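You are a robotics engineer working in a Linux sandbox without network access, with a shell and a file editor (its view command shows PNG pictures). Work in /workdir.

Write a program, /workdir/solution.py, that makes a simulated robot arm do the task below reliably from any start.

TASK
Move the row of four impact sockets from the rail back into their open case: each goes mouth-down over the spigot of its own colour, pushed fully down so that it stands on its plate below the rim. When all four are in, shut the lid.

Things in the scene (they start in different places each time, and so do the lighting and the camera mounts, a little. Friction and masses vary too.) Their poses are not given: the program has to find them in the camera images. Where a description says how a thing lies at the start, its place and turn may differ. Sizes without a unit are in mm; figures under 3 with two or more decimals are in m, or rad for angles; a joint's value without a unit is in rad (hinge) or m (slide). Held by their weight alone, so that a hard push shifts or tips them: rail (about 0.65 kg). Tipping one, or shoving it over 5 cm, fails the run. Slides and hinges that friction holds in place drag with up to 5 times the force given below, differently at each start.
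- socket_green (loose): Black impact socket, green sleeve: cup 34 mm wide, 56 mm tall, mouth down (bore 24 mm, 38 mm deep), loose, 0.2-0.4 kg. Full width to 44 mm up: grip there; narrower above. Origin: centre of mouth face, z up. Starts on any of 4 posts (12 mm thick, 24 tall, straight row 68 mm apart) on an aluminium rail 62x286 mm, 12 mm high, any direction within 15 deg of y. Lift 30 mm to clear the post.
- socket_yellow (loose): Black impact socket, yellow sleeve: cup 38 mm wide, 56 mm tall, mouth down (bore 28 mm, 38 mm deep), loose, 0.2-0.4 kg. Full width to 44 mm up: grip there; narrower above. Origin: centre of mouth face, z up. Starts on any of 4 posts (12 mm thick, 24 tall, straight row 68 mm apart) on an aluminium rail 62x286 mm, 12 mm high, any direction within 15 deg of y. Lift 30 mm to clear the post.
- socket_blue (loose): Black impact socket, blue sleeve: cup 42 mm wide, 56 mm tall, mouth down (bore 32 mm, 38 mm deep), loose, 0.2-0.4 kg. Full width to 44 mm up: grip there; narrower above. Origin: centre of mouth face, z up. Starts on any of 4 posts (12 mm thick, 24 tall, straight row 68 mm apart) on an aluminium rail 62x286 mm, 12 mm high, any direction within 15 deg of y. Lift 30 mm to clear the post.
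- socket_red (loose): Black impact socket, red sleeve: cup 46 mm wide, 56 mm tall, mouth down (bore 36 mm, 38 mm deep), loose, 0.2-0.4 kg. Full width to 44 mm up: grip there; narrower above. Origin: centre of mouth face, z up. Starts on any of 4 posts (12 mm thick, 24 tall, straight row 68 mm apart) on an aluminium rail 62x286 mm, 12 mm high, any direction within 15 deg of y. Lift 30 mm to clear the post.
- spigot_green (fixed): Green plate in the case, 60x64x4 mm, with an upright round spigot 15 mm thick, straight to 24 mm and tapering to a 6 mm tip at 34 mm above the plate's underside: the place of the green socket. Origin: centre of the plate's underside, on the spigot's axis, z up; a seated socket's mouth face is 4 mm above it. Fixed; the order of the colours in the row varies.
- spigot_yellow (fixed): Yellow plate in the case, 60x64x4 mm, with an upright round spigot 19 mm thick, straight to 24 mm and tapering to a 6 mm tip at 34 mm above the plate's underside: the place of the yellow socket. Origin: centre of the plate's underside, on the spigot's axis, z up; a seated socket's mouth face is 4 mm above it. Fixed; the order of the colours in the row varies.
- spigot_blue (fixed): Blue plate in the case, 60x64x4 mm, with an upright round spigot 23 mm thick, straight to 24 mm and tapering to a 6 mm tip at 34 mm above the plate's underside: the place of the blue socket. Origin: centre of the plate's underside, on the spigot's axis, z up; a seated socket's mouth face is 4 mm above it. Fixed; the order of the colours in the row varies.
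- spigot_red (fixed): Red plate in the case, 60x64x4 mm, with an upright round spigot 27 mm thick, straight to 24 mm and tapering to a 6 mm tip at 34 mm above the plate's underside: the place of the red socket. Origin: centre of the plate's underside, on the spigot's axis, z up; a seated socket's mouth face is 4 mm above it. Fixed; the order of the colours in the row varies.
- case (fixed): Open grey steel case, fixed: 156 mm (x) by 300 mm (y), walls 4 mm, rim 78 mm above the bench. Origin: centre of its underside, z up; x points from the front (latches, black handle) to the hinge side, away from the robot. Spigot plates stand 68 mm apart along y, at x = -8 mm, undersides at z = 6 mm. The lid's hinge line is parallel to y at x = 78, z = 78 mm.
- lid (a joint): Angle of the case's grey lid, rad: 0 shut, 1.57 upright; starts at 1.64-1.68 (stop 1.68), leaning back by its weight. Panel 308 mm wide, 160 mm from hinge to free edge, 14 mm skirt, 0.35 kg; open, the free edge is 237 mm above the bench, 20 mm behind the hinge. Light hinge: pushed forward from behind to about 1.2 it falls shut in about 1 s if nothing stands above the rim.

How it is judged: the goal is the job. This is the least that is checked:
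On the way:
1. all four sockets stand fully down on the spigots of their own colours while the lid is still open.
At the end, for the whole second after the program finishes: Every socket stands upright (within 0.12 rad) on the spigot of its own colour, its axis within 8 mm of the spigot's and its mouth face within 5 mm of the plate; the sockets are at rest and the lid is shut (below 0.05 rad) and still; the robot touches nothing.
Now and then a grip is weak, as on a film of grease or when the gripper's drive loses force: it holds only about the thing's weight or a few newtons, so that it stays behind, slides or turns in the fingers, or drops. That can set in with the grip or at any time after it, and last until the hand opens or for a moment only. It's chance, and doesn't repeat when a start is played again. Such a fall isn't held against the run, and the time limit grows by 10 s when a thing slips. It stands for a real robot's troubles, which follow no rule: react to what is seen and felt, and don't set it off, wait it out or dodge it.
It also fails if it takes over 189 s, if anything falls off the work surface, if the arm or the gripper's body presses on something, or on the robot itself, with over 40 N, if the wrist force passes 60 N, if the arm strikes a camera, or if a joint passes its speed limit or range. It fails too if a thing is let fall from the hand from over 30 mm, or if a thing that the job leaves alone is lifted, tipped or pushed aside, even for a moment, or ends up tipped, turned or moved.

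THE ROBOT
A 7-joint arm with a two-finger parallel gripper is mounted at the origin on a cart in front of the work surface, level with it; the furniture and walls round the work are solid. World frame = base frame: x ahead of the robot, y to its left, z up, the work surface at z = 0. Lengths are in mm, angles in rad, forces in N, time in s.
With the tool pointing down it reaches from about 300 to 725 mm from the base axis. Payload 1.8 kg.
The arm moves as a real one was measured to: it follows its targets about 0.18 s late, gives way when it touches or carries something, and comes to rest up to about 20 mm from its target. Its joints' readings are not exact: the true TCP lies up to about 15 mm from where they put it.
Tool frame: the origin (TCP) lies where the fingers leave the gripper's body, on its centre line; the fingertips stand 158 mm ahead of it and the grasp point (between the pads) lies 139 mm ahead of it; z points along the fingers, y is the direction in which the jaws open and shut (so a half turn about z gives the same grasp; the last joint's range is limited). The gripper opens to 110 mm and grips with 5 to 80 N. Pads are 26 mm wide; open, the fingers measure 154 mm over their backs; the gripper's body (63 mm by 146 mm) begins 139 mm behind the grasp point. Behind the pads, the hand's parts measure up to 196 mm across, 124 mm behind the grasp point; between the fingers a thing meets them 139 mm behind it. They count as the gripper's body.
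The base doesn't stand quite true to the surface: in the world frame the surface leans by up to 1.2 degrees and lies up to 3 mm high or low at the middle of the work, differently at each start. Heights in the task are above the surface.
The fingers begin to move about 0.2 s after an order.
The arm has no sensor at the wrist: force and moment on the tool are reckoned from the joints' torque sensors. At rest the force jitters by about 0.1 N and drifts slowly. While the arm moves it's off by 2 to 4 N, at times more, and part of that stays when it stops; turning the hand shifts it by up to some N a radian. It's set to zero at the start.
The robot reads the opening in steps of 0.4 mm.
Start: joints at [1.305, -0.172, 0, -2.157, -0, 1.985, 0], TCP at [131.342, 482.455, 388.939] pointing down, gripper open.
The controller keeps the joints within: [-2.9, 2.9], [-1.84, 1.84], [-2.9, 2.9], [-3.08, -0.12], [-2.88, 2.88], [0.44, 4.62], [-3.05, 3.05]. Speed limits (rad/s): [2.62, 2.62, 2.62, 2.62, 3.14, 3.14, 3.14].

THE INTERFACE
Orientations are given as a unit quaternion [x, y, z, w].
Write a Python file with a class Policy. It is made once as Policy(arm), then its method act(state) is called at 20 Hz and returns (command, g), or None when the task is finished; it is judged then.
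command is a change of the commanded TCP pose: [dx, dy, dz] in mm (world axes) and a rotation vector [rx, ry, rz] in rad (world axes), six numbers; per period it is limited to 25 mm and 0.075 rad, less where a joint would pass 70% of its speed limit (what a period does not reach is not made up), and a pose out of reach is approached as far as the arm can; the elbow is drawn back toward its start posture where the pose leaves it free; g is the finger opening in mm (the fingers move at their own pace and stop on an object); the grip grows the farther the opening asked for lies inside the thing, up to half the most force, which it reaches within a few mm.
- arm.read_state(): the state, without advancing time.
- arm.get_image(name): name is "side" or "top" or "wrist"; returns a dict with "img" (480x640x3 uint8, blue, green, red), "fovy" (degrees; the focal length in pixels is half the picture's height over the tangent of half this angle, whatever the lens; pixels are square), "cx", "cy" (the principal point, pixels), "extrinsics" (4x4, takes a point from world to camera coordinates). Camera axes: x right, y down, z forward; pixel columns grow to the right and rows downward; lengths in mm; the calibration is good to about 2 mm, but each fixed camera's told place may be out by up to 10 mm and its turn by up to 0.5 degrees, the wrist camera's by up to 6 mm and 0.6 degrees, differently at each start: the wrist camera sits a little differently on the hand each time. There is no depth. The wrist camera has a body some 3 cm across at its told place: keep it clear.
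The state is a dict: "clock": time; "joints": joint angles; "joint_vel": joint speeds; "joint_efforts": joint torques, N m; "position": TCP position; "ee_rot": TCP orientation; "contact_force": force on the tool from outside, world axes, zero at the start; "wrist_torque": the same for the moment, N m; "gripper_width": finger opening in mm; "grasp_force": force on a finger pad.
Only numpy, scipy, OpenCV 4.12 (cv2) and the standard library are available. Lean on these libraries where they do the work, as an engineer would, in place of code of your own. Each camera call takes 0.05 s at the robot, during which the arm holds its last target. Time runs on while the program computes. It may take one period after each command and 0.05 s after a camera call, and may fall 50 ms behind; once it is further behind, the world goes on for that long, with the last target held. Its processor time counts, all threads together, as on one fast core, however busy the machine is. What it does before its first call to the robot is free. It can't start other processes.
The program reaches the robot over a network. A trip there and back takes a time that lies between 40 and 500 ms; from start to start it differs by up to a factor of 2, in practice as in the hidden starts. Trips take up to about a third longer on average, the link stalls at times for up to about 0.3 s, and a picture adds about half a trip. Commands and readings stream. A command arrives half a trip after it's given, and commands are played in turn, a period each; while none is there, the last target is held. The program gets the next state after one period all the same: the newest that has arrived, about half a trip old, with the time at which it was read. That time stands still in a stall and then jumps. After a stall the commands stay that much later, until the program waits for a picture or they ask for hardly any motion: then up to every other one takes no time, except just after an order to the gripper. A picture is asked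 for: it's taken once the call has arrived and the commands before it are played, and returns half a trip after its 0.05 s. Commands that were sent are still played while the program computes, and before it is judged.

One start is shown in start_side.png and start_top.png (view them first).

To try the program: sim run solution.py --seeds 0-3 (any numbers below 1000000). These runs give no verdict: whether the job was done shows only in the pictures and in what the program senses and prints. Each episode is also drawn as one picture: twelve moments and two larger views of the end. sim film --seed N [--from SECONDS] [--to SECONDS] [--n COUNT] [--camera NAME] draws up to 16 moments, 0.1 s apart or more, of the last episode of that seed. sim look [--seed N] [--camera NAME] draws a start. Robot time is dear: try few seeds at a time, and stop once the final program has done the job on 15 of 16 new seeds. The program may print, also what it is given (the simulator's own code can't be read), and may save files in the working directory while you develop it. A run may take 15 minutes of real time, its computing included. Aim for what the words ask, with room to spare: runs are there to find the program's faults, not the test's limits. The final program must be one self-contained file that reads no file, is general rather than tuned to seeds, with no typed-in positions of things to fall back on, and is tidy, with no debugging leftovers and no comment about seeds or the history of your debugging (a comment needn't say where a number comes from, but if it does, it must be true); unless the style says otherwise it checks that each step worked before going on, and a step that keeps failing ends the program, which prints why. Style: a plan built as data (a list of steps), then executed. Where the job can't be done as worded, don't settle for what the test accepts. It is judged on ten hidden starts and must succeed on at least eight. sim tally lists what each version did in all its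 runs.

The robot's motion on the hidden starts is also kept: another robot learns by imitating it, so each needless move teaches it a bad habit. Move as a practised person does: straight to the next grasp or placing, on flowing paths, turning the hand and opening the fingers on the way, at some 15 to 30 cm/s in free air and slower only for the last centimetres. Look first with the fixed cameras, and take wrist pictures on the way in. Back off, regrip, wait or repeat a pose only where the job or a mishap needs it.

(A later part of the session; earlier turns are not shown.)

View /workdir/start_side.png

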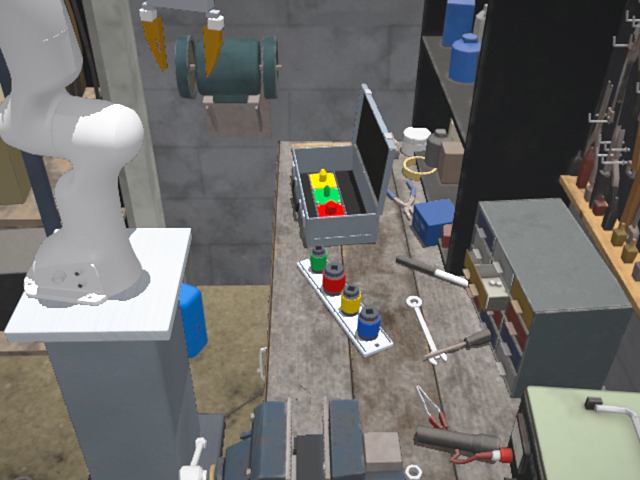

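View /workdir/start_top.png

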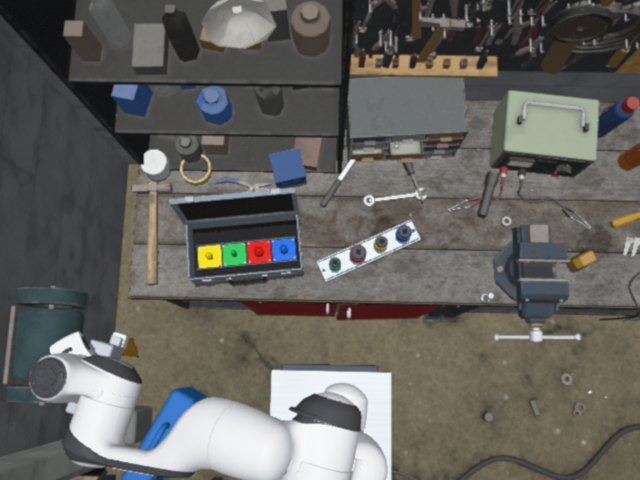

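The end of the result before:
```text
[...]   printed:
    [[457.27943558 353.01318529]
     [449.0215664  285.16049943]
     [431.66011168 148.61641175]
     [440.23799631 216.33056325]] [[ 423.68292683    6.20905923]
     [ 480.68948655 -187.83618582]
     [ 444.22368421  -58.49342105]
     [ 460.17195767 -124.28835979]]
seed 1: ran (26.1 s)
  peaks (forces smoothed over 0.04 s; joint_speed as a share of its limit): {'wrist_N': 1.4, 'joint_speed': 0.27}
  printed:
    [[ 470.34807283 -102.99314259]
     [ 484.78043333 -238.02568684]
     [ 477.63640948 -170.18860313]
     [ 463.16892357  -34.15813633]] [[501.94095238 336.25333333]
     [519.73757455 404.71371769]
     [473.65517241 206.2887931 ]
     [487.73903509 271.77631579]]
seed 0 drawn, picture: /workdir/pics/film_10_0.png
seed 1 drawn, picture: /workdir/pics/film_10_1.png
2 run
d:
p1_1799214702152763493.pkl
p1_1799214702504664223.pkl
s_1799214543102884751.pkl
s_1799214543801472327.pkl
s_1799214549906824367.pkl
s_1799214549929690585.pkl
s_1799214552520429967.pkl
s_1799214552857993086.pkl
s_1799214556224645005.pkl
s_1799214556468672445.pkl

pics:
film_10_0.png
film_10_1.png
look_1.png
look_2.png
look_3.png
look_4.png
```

```bash
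cd /workdir; cat > v2.py <<'E'
import pickle,glob,cv2,numpy as np
from scipy.spatial.transform import Rotation as R
np.set_printoptions(precision=1,suppress=True,linewidth=200)
for k,f in enumerate(sorted(glob.glob('d/p1_*.pkl'))):
    log,pics=pickle.load(open(f,'rb'))
    ims=[p['img'] for p in pics[1:]]
    while len(ims)%3: ims.append(ims[0]*0)
    cv2.imwrite('m%d.png'%k,np.vstack([np.hstack(ims[i:i+3]) for i in range(0,len(ims),3)]))
    if k==0:
      for i,(st,p,q,w) in enumerate(log):
        if i%3==0: print(i,'%.2f'%st['clock'],p,st['position']-p,np.degrees((R.from_quat(st['ee_rot'])*R.from_quat(q).inv()).as_rotvec()),st['contact_force'],'%.1f'%st['gripper_width'])
    print([(p['i'],p['st']['clock']) for p in pics])
E
python3 v2.py
```

View /workdir/m0.png

View /workdir/m1.png

```text
0 0.00 [131.4 482.4 388.9] [ 0.2  0.6 -4.5] [-0.5  0.1 -0. ] [0. 0. 0.] 110.4
3 0.60 [132.4 482.1 388.8] [-0.9  1.  -4.4] [-0.5  0.1 -0. ] [-0.1  0.1  0. ] 110.4
6 0.76 [136.4 480.5 388.3] [-4.9  2.6 -3.8] [-0.5  0.1 -0.2] [-0.2  0.1 -0. ] 110.4
9 0.91 [145.  477.3 387.2] [-13.5   5.8  -2.8] [-0.5  0.1 -0.5] [-0.2  0.2 -0. ] 86.9
12 1.05 [158.9 472.  385.4] [-26.5  10.9  -1. ] [-0.5  0.1 -1.2] [-0.6 -0.3  0.5] 80.5
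15 1.21 [178.3 464.6 383. ] [-40.8  16.8   1.4] [-0.5  0.2 -2.1] [-0.4  1.1  1.2] 80.1
18 1.36 [203.  455.3 379.8] [-54.1  22.2   3.6] [-0.5  0.4 -2.7] [-1.1  1.1  1.4] 80.1
21 1.47 [232.2 444.2 376.1] [-71.3  28.5   6. ] [-0.6  0.6 -3.4] [-0.3  1.  -0.4] 80.1
24 1.66 [265.  431.8 372. ] [-75.7  29.1   7.3] [-0.8  0.8 -3.7] [-0.1  1.2 -0.6] 80.1
27 1.81 [300.1 418.5 367.5] [-83.1  31.3   8.8] [-0.8  0.8 -4. ] [-1.5  1.8 -0.8] 80.1
30 1.95 [336.2 404.8 362.9] [-89.8  32.7   9.2] [-0.6  0.9 -4.3] [0.9 1.9 0.5] 80.1
33 2.11 [371.8 391.3 358.4] [-90.8  29.8   6.9] [-0.4  0.9 -4.3] [1.4 0.8 0.2] 80.1
36 2.25 [405.5 378.5 354.1] [-93.2  27.4   5.7] [-0.4  1.  -4.4] [ 2.1  3.2 -0.2] 80.1
39 2.40 [436.  366.9 350.3] [-91.5  25.1   5.7] [-0.4  0.7 -4.2] [ 1.4  2.6 -0.7] 80.1
42 2.56 [462.3 357.  346.9] [-82.2  20.5   5.4] [-0.6  0.3 -3.6] [1.4 2.2 0.1] 80.1
45 2.71 [483.5 348.9 344.2] [-71.1  15.6   4.1] [-0.8  0.2 -3.2] [ 0.9  3.1 -0.1] 80.1
48 2.85 [499.2 343.  342.2] [-59.6  11.5   2.2] [-0.8  0.2 -2.7] [1.2 1.2 0.4] 80.1
51 3.01 [509.5 339.1 340.9] [-43.9   6.7  -0.6] [-0.8  0.1 -2.1] [0.6 2.  0.7] 80.1
54 3.16 [515.  337.  340.2] [-29.5   2.5  -3.1] [-0.8 -0.1 -1.7] [ 2.5  1.7 -0.6] 80.1
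57 3.30 [516.8 336.3 340. ] [-17.1  -1.2  -5.1] [-0.8 -0.3 -1.3] [ 0.8  1.1 -0.1] 80.1
60 3.45 [516.9 336.3 340. ] [-7.7 -3.6 -6.7] [-0.8 -0.5 -1. ] [1.  2.3 0.6] 80.1
63 3.88 [516.9 336.3 340. ] [-2.3 -2.3 -7.3] [-0.5 -0.6 -0.7] [ 1.5  3.6 -1.9] 80.1
66 4.03 [516.9 336.3 340. ] [-2.3 -1.9 -7.2] [-0.5 -0.5 -0.7] [ 1.   3.4 -1.7] 80.1
69 4.17 [516.9 336.3 340. ] [-2.4 -1.7 -7.4] [-0.4 -0.5 -0.6] [ 1.5  3.7 -1.9] 80.1
72 4.32 [516.9 336.3 340. ] [-2.4 -1.6 -7.5] [-0.3 -0.4 -0.6] [ 1.2  3.4 -1.9] 80.1
75 4.47 [516.9 336.3 340. ] [-2.3 -1.4 -7.6] [-0.2 -0.3 -0.6] [ 0.6  2.7 -2.4] 80.1
78 4.62 [516.9 336.3 340. ] [-2.4 -1.2 -7.7] [-0.1 -0.3 -0.6] [ 0.6  2.4 -2. ] 80.1
81 4.78 [516.9 336.3 340. ] [-2.4 -1.  -7.8] [-0.  -0.2 -0.6] [ 0.7  2.8 -1.7] 80.1
84 5.19 [516.9 336.3 336.6] [-2.4 -0.6 -4.5] [ 0.2 -0.  -0.6] [ 1.2  2.3 -0.2] 80.1
87 5.35 [516.9 336.3 320.7] [-2.4 -0.6 11.3] [ 0.2 -0.  -0.6] [ 1.2  2.3 -0.1] 80.1
90 5.49 [516.9 336.3 296.9] [-2.5 -0.4 35. ] [ 0.2  0.  -0.5] [1.  2.  0.3] 80.1
93 5.64 [516.9 336.3 277.2] [-2.6 -0.4 50.5] [ 0.1  0.4 -0.5] [0.  1.6 1.2] 80.1
96 5.78 [516.9 336.3 270.2] [-1.5  0.  43.4] [-0.2  0.6 -0.6] [1.6 0.3 1.5] 80.1
99 5.93 [516.9 336.3 270. ] [-0.5  0.4 18.7] [-0.4  0.6 -0.6] [0.9 3.1 0.2] 80.1
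102 6.10 [516.9 336.3 270. ] [-0.3  0.4 -3.7] [-0.7  0.9 -0.6] [ 1.8  2.5 -1.9] 80.1
105 6.24 [516.9 336.3 270. ] [-0.1  0.7 -9.1] [-0.8  1.1 -0.6] [ 0.   2.3 -0.8] 80.1
108 6.39 [516.9 336.3 270. ] [ 0.1  0.8 -9. ] [-0.7  1.1 -0.6] [-0.9  2.3 -0.3] 80.1
111 6.55 [516.9 336.3 270. ] [ 0.1  0.9 -9.1] [-0.6  1.1 -0.6] [ 0.1  2.5 -0.5] 80.1
114 6.70 [516.9 336.3 270. ] [ 0.1  1.  -9.2] [-0.5  1.2 -0.6] [ 0.1  2.5 -0.1] 80.1
117 6.84 [516.9 336.3 270. ] [ 0.   1.1 -9.2] [-0.5  1.2 -0.6] [ 0.6  2.8 -0.4] 80.1
120 7.50 [516.9 336.3 272.9] [  0.    1.2 -12.3] [-0.4  1.3 -0.5] [ 0.8  2.5 -0. ] 80.1
123 7.66 [516.9 336.3 286.5] [  0.    1.2 -25.9] [-0.4  1.3 -0.5] [ 0.8  2.4 -0. ] 80.1
126 7.82 [516.9 336.3 307. ] [  0.    1.2 -46.1] [-0.4  1.3 -0.5] [ 0.9  2.3 -0.1] 65.4
129 7.96 [516.9 336.3 323.8] [  0.8   1.7 -58.6] [-0.1  0.9 -0.4] [ 2.5  0.5 -0.2] 60.1
132 8.10 [516.9 336.3 329.9] [  2.5   2.9 -52.8] [ 0.3  0.3 -0.3] [ 1.7  1.6 -0.5] 60.1
135 8.27 [516.9 336.3 330. ] [  2.9   3.3 -30.6] [ 0.5  0.1 -0.2] [-0.2  1.6 -0.5] 60.1
138 8.42 [516.9 336.3 330. ] [  2.5   3.1 -13.3] [ 0.7 -0.1 -0.1] [ 1.   2.7 -0.1] 60.1
141 8.57 [516.9 336.3 330. ] [ 2.1  2.6 -7.9] [ 0.8 -0.2 -0.1] [0.8 1.8 0.5] 60.1
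144 8.71 [516.9 336.2 330. ] [ 1.9  2.6 -8. ] [ 0.8 -0.2 -0.1] [ 0.7  2.  -0.1] 60.1
147 9.15 [515.6 332.  331.7] [ 3.2  6.7 -9.8] [ 0.8 -0.1 -0. ] [0.7 2.1 0.2] 60.1
150 9.31 [510.7 317.2 337.8] [  8.1  21.5 -15.9] [ 0.8 -0.1 -0. ] [0.6 2.3 0.1] 60.1
153 9.44 [501.9 290.2 348.9] [ 17.2  47.8 -27. ] [ 0.7 -0.1 -0.1] [0.7 1.9 0.3] 60.1
156 9.59 [490.  253.6 363.9] [ 30.5  79.6 -41.2] [ 0.5 -0.  -0.4] [1.7 4.2 0.2] 60.1
159 9.76 [476.7 212.8 380.6] [ 42.5 102.7 -51.4] [ 0.3  0.1 -0.7] [ 1.2  3.4 -0.6] 60.1
162 9.91 [464.1 174.1 396.5] [ 49.1 110.1 -53.5] [ 0.1  0.3 -0.8] [ 0.4  3.1 -0.8] 60.1
165 10.03 [454.1 143.4 409. ] [ 51.5 108.7 -51.2] [-0.   0.4 -0.8] [2.1 2.6 0.4] 60.1
168 10.20 [447.9 124.4 416.8] [ 42.2  76.2 -35.2] [-0.   0.4 -1. ] [ 2.9  1.8 -1.3] 60.1
171 10.34 [445.5 117.2 419.8] [ 30.9  48.  -22.2] [ 0.1  0.4 -1. ] [2.  0.7 0.3] 60.1
174 10.51 [445.3 116.6 420. ] [ 17.7  19.5 -10.1] [ 0.3  0.3 -1.1] [2.4 2.2 0.2] 60.1
177 10.91 [445.3 112.4 420. ] [ 7.   7.9 -5.3] [ 0.6  0.2 -1. ] [ 3.3  1.8 -0.4] 60.1
180 11.09 [445.3  97.6 420. ] [ 6.5 22.7 -6.2] [ 0.5  0.3 -1. ] [ 3.3  2.2 -0.6] 60.1
183 11.24 [445.3  70.5 420. ] [ 6.8 48.6 -6.3] [ 0.5  0.3 -0.9] [ 2.4  1.6 -0.8] 60.1
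186 11.38 [445.3  33.9 420. ] [ 7.9 79.4 -6.8] [ 0.5  0.3 -0.8] [ 3.1  3.3 -0.5] 60.1
189 11.53 [445.3  -6.9 420. ] [ 10.2 101.2  -7.9] [ 0.2  0.4 -0.7] [ 2.1  2.4 -0.3] 60.1
192 11.69 [445.3 -45.5 420. ] [ 12.3 105.   -8.1] [ 0.   0.3 -0.7] [ 1.4  2.4 -1.1] 60.1
195 11.83 [445.3 -76.2 420. ] [12.5 95.4 -7.6] [ 0.1  0.3 -0.7] [2.  0.2 1.3] 60.1
198 11.99 [445.3 -95.2 420. ] [11.  68.5 -6.9] [ 0.2  0.1 -0.9] [ 1.8  1.6 -1.2] 60.1
201 12.13 [ 445.3 -102.4  420. ] [ 7.9 41.1 -7.7] [ 0.3  0.2 -0.9] [ 2.   1.1 -0.7] 60.1
204 12.28 [ 445.3 -103.   420. ] [ 3.9 16.5 -8.5] [ 0.5  0.2 -1. ] [0.6 1.2 1. ] 60.1
207 12.43 [ 445.3 -103.   420. ] [ 1.4  4.1 -8.6] [ 0.6  0.2 -0.9] [0.3 0.5 1.6] 60.1
210 12.59 [ 445.3 -103.   420. ] [ 0.5  0.5 -8.4] [ 0.5  0.2 -0.9] [1.1 2.7 1.7] 60.1
213 12.73 [ 445.3 -103.   420. ] [ 0.5  1.1 -7.7] [ 0.2  0.2 -0.8] [0.6 3.1 2.1] 60.1
216 12.89 [ 445.3 -103.   420. ] [ 0.5  1.7 -6.9] [-0.1  0.1 -0.7] [1.  3.  1.1] 60.1
219 13.04 [ 445.3 -103.   420. ] [ 0.4  1.1 -6.7] [-0.4  0.2 -0.6] [1.3 2.1 1.4] 60.1
222 13.18 [ 445.3 -103.   420. ] [ 0.2  0.3 -6.7] [-0.6  0.2 -0.6] [0.8 1.8 0.7] 60.1
225 13.60 [ 445.3 -103.   419.1] [ 0.1  0.2 -6. ] [-0.6  0.3 -0.6] [1.4 2.2 1.3] 60.1
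228 13.74 [ 445.3 -103.   409.6] [0.1 0.2 3.4] [-0.7  0.3 -0.6] [1.4 2.4 1.2] 60.1
231 13.91 [ 445.3 -103.   388.3] [ 0.1  0.2 24.7] [-0.6  0.3 -0.6] [1.2 2.6 0.8] 60.1
234 14.04 [ 445.3 -103.   360.7] [ 0.2  0.  50.7] [-0.6  0.5 -0.6] [1.8 2.3 1.6] 60.1
237 14.21 [ 445.3 -103.   336.3] [ 0.5 -0.1 62.9] [-0.6  0.9 -0.6] [3.1 2.7 1.2] 60.1
240 14.32 [ 445.3 -103.   322.7] [ 1.3 -0.2 58.1] [-0.6  0.9 -0.6] [1.1 1.6 0.6] 60.1
243 14.50 [ 445.3 -103.   320. ] [ 1.2 -0.1 26.5] [-0.6  1.1 -0.5] [ 1.1  2.5 -1. ] 60.1
246 14.65 [ 445.3 -103.   320. ] [0.5 0.  3.4] [-0.5  1.5 -0.5] [ 1.4  2.5 -0.5] 60.1
249 14.79 [ 445.3 -103.   320. ] [ 0.3  0.  -6.4] [-0.5  1.8 -0.5] [ 1.9  1.4 -0.8] 60.1
252 14.94 [ 445.3 -103.   320. ] [ 0.6 -0.  -7.1] [-0.5  1.8 -0.5] [1.1 2.7 0.2] 60.1
255 15.11 [ 445.3 -103.   320. ] [ 0.7 -0.1 -7. ] [-0.5  1.7 -0.5] [1.2 1.6 0.5] 60.1
258 15.26 [ 445.3 -103.   320. ] [ 0.7 -0.1 -6.8] [-0.5  1.7 -0.5] [ 1.3  1.8 -0. ] 60.1
261 15.38 [ 445.3 -103.   320. ] [ 0.7 -0.1 -6.8] [-0.5  1.7 -0.5] [1.3 1.7 0. ] 60.1
264 15.53 [ 445.7 -103.   320. ] [ 0.4 -0.1 -6.7] [-0.5  1.7 -0.5] [ 1.3  1.6 -0.1] 60.1
267 16.48 [ 448.3 -103.   320. ] [-2.3 -0.1 -6.5] [-0.5  1.7 -0.5] [ 0.6  1.6 -0.3] 60.1
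270 16.62 [ 448.3 -103.   320. ] [-2.3 -0.  -6.5] [-0.5  1.7 -0.5] [ 0.5  1.7 -0.1] 60.1
273 16.77 [ 448.3 -103.   320. ] [-2.   0.3 -6.3] [-0.5  1.6 -0.5] [ 0.4  1.2 -0.2] 60.1
276 16.93 [ 448.3 -103.   320. ] [-1.8  0.6 -6.2] [-0.5  1.6 -0.5] [ 0.2  1.4 -0.2] 60.1
279 17.07 [ 449.8 -103.   320. ] [-3.3  0.7 -6.2] [-0.5  1.6 -0.5] [ 0.1  1.2 -0.1] 60.1
282 17.23 [ 451.3 -103.   320. ] [-4.8  0.6 -6.1] [-0.5  1.6 -0.5] [-0.1  1.7  0. ] 60.1
285 17.37 [ 451.3 -103.   320. ] [-4.7  0.6 -6.1] [-0.4  1.5 -0.5] [ 0.4  1.6 -0.2] 60.1
288 17.52 [ 451.3 -103.   320. ] [-4.3  1.  -5.9] [-0.4  1.4 -0.5] [ 0.5  1.3 -0. ] 60.1
291 17.68 [ 451.3 -103.   320. ] [-4.2  1.3 -5.8] [-0.4  1.4 -0.5] [ 0.3  1.7 -0.2] 60.1
294 17.82 [ 454. -103.  320.] [-6.9  1.3 -5.8] [-0.4  1.4 -0.5] [ 0.3  2.1 -0.1] 60.1
297 17.97 [ 454.3 -103.   320. ] [-7.2  1.2 -5.7] [-0.4  1.4 -0.5] [ 0.3  2.1 -0. ] 60.1
300 18.13 [ 454.3 -103.   320. ] [-7.   1.3 -5.8] [-0.4  1.3 -0.5] [0.5 1.5 0.2] 60.1
303 18.28 [ 454.3 -103.   320. ] [-6.2  1.6 -6.2] [-0.4  1.3 -0.5] [0.8 0.9 0.7] 60.1
306 18.43 [ 454.3 -102.7  320. ] [-5.8  1.4 -6.5] [-0.4  1.3 -0.5] [0.3 0.8 0.8] 60.1
309 18.57 [ 454.3 -100.   320. ] [-5.7 -1.4 -6.6] [-0.4  1.3 -0.5] [0.2 0.7 0.7] 60.1
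312 18.73 [ 454.3 -100.   320. ] [-5.7 -1.5 -6.6] [-0.4  1.3 -0.5] [0.4 0.5 0.6] 60.1
315 18.88 [ 454.3 -100.   320. ] [-5.4 -0.4 -6.6] [-0.4  1.3 -0.5] [0.9 0.1 0.6] 60.1
318 19.03 [ 454.3 -100.   320. ] [-5.1  1.3 -6.5] [-0.4  1.3 -0.3] [ 1.1 -0.7  0.5] 60.1
321 19.18 [454.3 -98.5 320. ] [-5.   0.1 -6.5] [-0.4  1.3 -0.3] [ 1.3 -1.   0.6] 60.1
324 19.33 [454.3 -97.  320. ] [-5.1 -1.7 -6.5] [-0.4  1.3 -0.4] [ 1.8 -0.8  0.3] 60.1
327 19.48 [454.3 -97.  320. ] [-5.1 -1.7 -6.5] [-0.4  1.3 -0.4] [ 2.1 -1.2  0.1] 60.1
330 19.63 [454.3 -97.  320. ] [-4.7  0.  -6.5] [-0.4  1.3 -0.2] [ 1.5 -0.1 -0.1] 60.1
333 19.77 [454.3 -97.  320. ] [-4.5  1.2 -6.5] [-0.4  1.3 -0.1] [ 0.6 -0.3 -0.4] 60.1
336 19.93 [451.7 -97.  320. ] [-1.8  1.2 -6.5] [-0.4  1.3 -0.1] [ 0.7 -0.6 -0.3] 60.1
339 20.07 [451.3 -97.  320. ] [-1.5  0.9 -6.5] [-0.4  1.3 -0.2] [ 0.5 -0.7 -0.5] 60.1
342 20.23 [451.3 -97.  320. ] [-1.6  0.7 -6.5] [-0.4  1.3 -0.2] [ 0.4 -0.4 -0.6] 60.1
345 20.38 [451.3 -97.  320. ] [-1.6  0.4 -6.5] [-0.4  1.3 -0.2] [ 0.8  0.  -1.1] 60.1
348 20.52 [451. -97. 320.] [-1.3  0.3 -6.4] [-0.4  1.3 -0.3] [ 0.9 -0.2 -1.2] 60.1
351 20.68 [448.3 -97.  320. ] [ 1.4  0.3 -6.4] [-0.4  1.3 -0.3] [ 0.8 -0.5 -0.9] 60.1
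354 20.82 [448.3 -97.  320. ] [ 1.4  0.4 -6.4] [-0.4  1.3 -0.3] [ 0.7 -0.6 -0.8] 60.1
357 20.98 [448.3 -97.  320. ] [ 1.3  0.1 -6.4] [-0.4  1.3 -0.3] [ 1.  -0.4 -0.6] 60.1
360 21.10 [448.3 -97.  320. ] [ 1.3 -0.2 -6.4] [-0.4  1.3 -0.3] [ 1.1 -0.8 -0.7] 60.1
363 21.27 [446.8 -97.  320. ] [ 2.7 -0.3 -6.4] [-0.4  1.3 -0.4] [ 1.4 -0.7 -0.9] 60.1
366 21.43 [445.3 -97.  320. ] [ 4.2 -0.2 -6.4] [-0.4  1.3 -0.4] [ 1.3 -0.7 -0.7] 60.1
369 21.57 [445.3 -97.  320. ] [ 4.2 -0.2 -6.4] [-0.4  1.3 -0.4] [ 1.6 -0.7 -0.6] 60.1
372 21.73 [445.3 -97.  320. ] [ 4.1 -0.7 -6.4] [-0.4  1.3 -0.4] [ 1.2 -0.5 -0.5] 60.1
375 21.88 [445.3 -97.  320. ] [ 4.1 -0.8 -6.4] [-0.5  1.3 -0.5] [ 1.6 -0.1 -0.3] 60.1
378 22.02 [445.3 -97.  315.5] [ 4.1 -0.8 -1.9] [-0.5  1.3 -0.5] [ 1.5 -0.2 -0.6] 60.1
381 22.18 [445.3 -97.  315. ] [ 4.1 -0.7 -1.4] [-0.5  1.3 -0.5] [ 1.5 -0.1 -0.4] 60.1
384 22.32 [445.3 -97.  315. ] [ 3.6 -0.6 -2.1] [-0.4  1.4 -0.5] [ 1.9  0.2 -0. ] 60.1
387 22.48 [445.3 -97.  315. ] [ 2.1 -0.3 -4.2] [-0.4  1.6 -0.5] [1.7 0.9 0. ] 60.1
390 22.62 [ 445.3 -100.   317.5] [ 1.6  2.8 -7.4] [-0.4  1.7 -0.5] [1.1 1.5 0.8] 60.1
393 22.78 [ 445.3 -103.   320. ] [ 1.7  5.8 -9.9] [-0.4  1.7 -0.5] [1.5 1.6 0.9] 60.1
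396 22.90 [ 445.3 -103.   320. ] [ 1.6  5.8 -9.9] [-0.4  1.7 -0.5] [1.6 1.9 1. ] 60.1
399 23.08 [ 445.3 -103.   320. ] [ 0.9  2.3 -9.9] [-0.4  1.7 -0.5] [0.8 4.  1.5] 37.0
402 23.23 [ 445.3 -103.   320. ] [ 0.4  0.3 -9.9] [-0.4  1.7 -0.5] [1.9 2.8 0.6] 2.6
405 23.38 [ 445.3 -103.   320. ] [ 0.4  0.2 -9.9] [-0.4  1.7 -0.5] [1.7 2.8 0.7] 0.4
408 23.52 [ 445.3 -103.   320. ] [ 0.4  0.2 -9.9] [-0.4  1.7 -0.5] [1.8 2.9 0.6] 0.4
411 23.68 [ 445.3 -103.   320. ] [ 0.4  0.2 -9.9] [-0.4  1.7 -0.5] [1.8 3.  0.6] 0.4
414 23.82 [ 445.3 -103.   320. ] [ 0.4  0.2 -9.9] [-0.4  1.7 -0.5] [2.  2.9 0.7] 0.4
417 23.98 [ 445.3 -103.   320. ] [ 0.4  0.2 -9.9] [-0.4  1.7 -0.5] [2.  3.  0.6] 0.4
420 24.12 [ 445.3 -103.   320. ] [ 0.4  0.2 -9.9] [-0.4  1.7 -0.5] [1.9 2.9 0.5] 0.4
[(0, 0.175), (0, 0.4417), (60, 3.725), (82, 5.1), (118, 7.15), (118, 7.4167), (144, 9.0083), (174, 10.7917), (224, 13.55), (264, 15.85), (264, 16.0833), (264, 16.3083), (422, 24.5), (422, 24.7417)]
[(0, 0.2333), (0, 0.5583), (60, 3.95), (82, 5.4), (118, 7.5833), (118, 7.925), (144, 9.5917), (174, 11.4333), (224, 14.3417), (264, 16.7167), (264, 17.0667), (264, 17.3833), (422, 25.6583), (422, 26.0333)]
```

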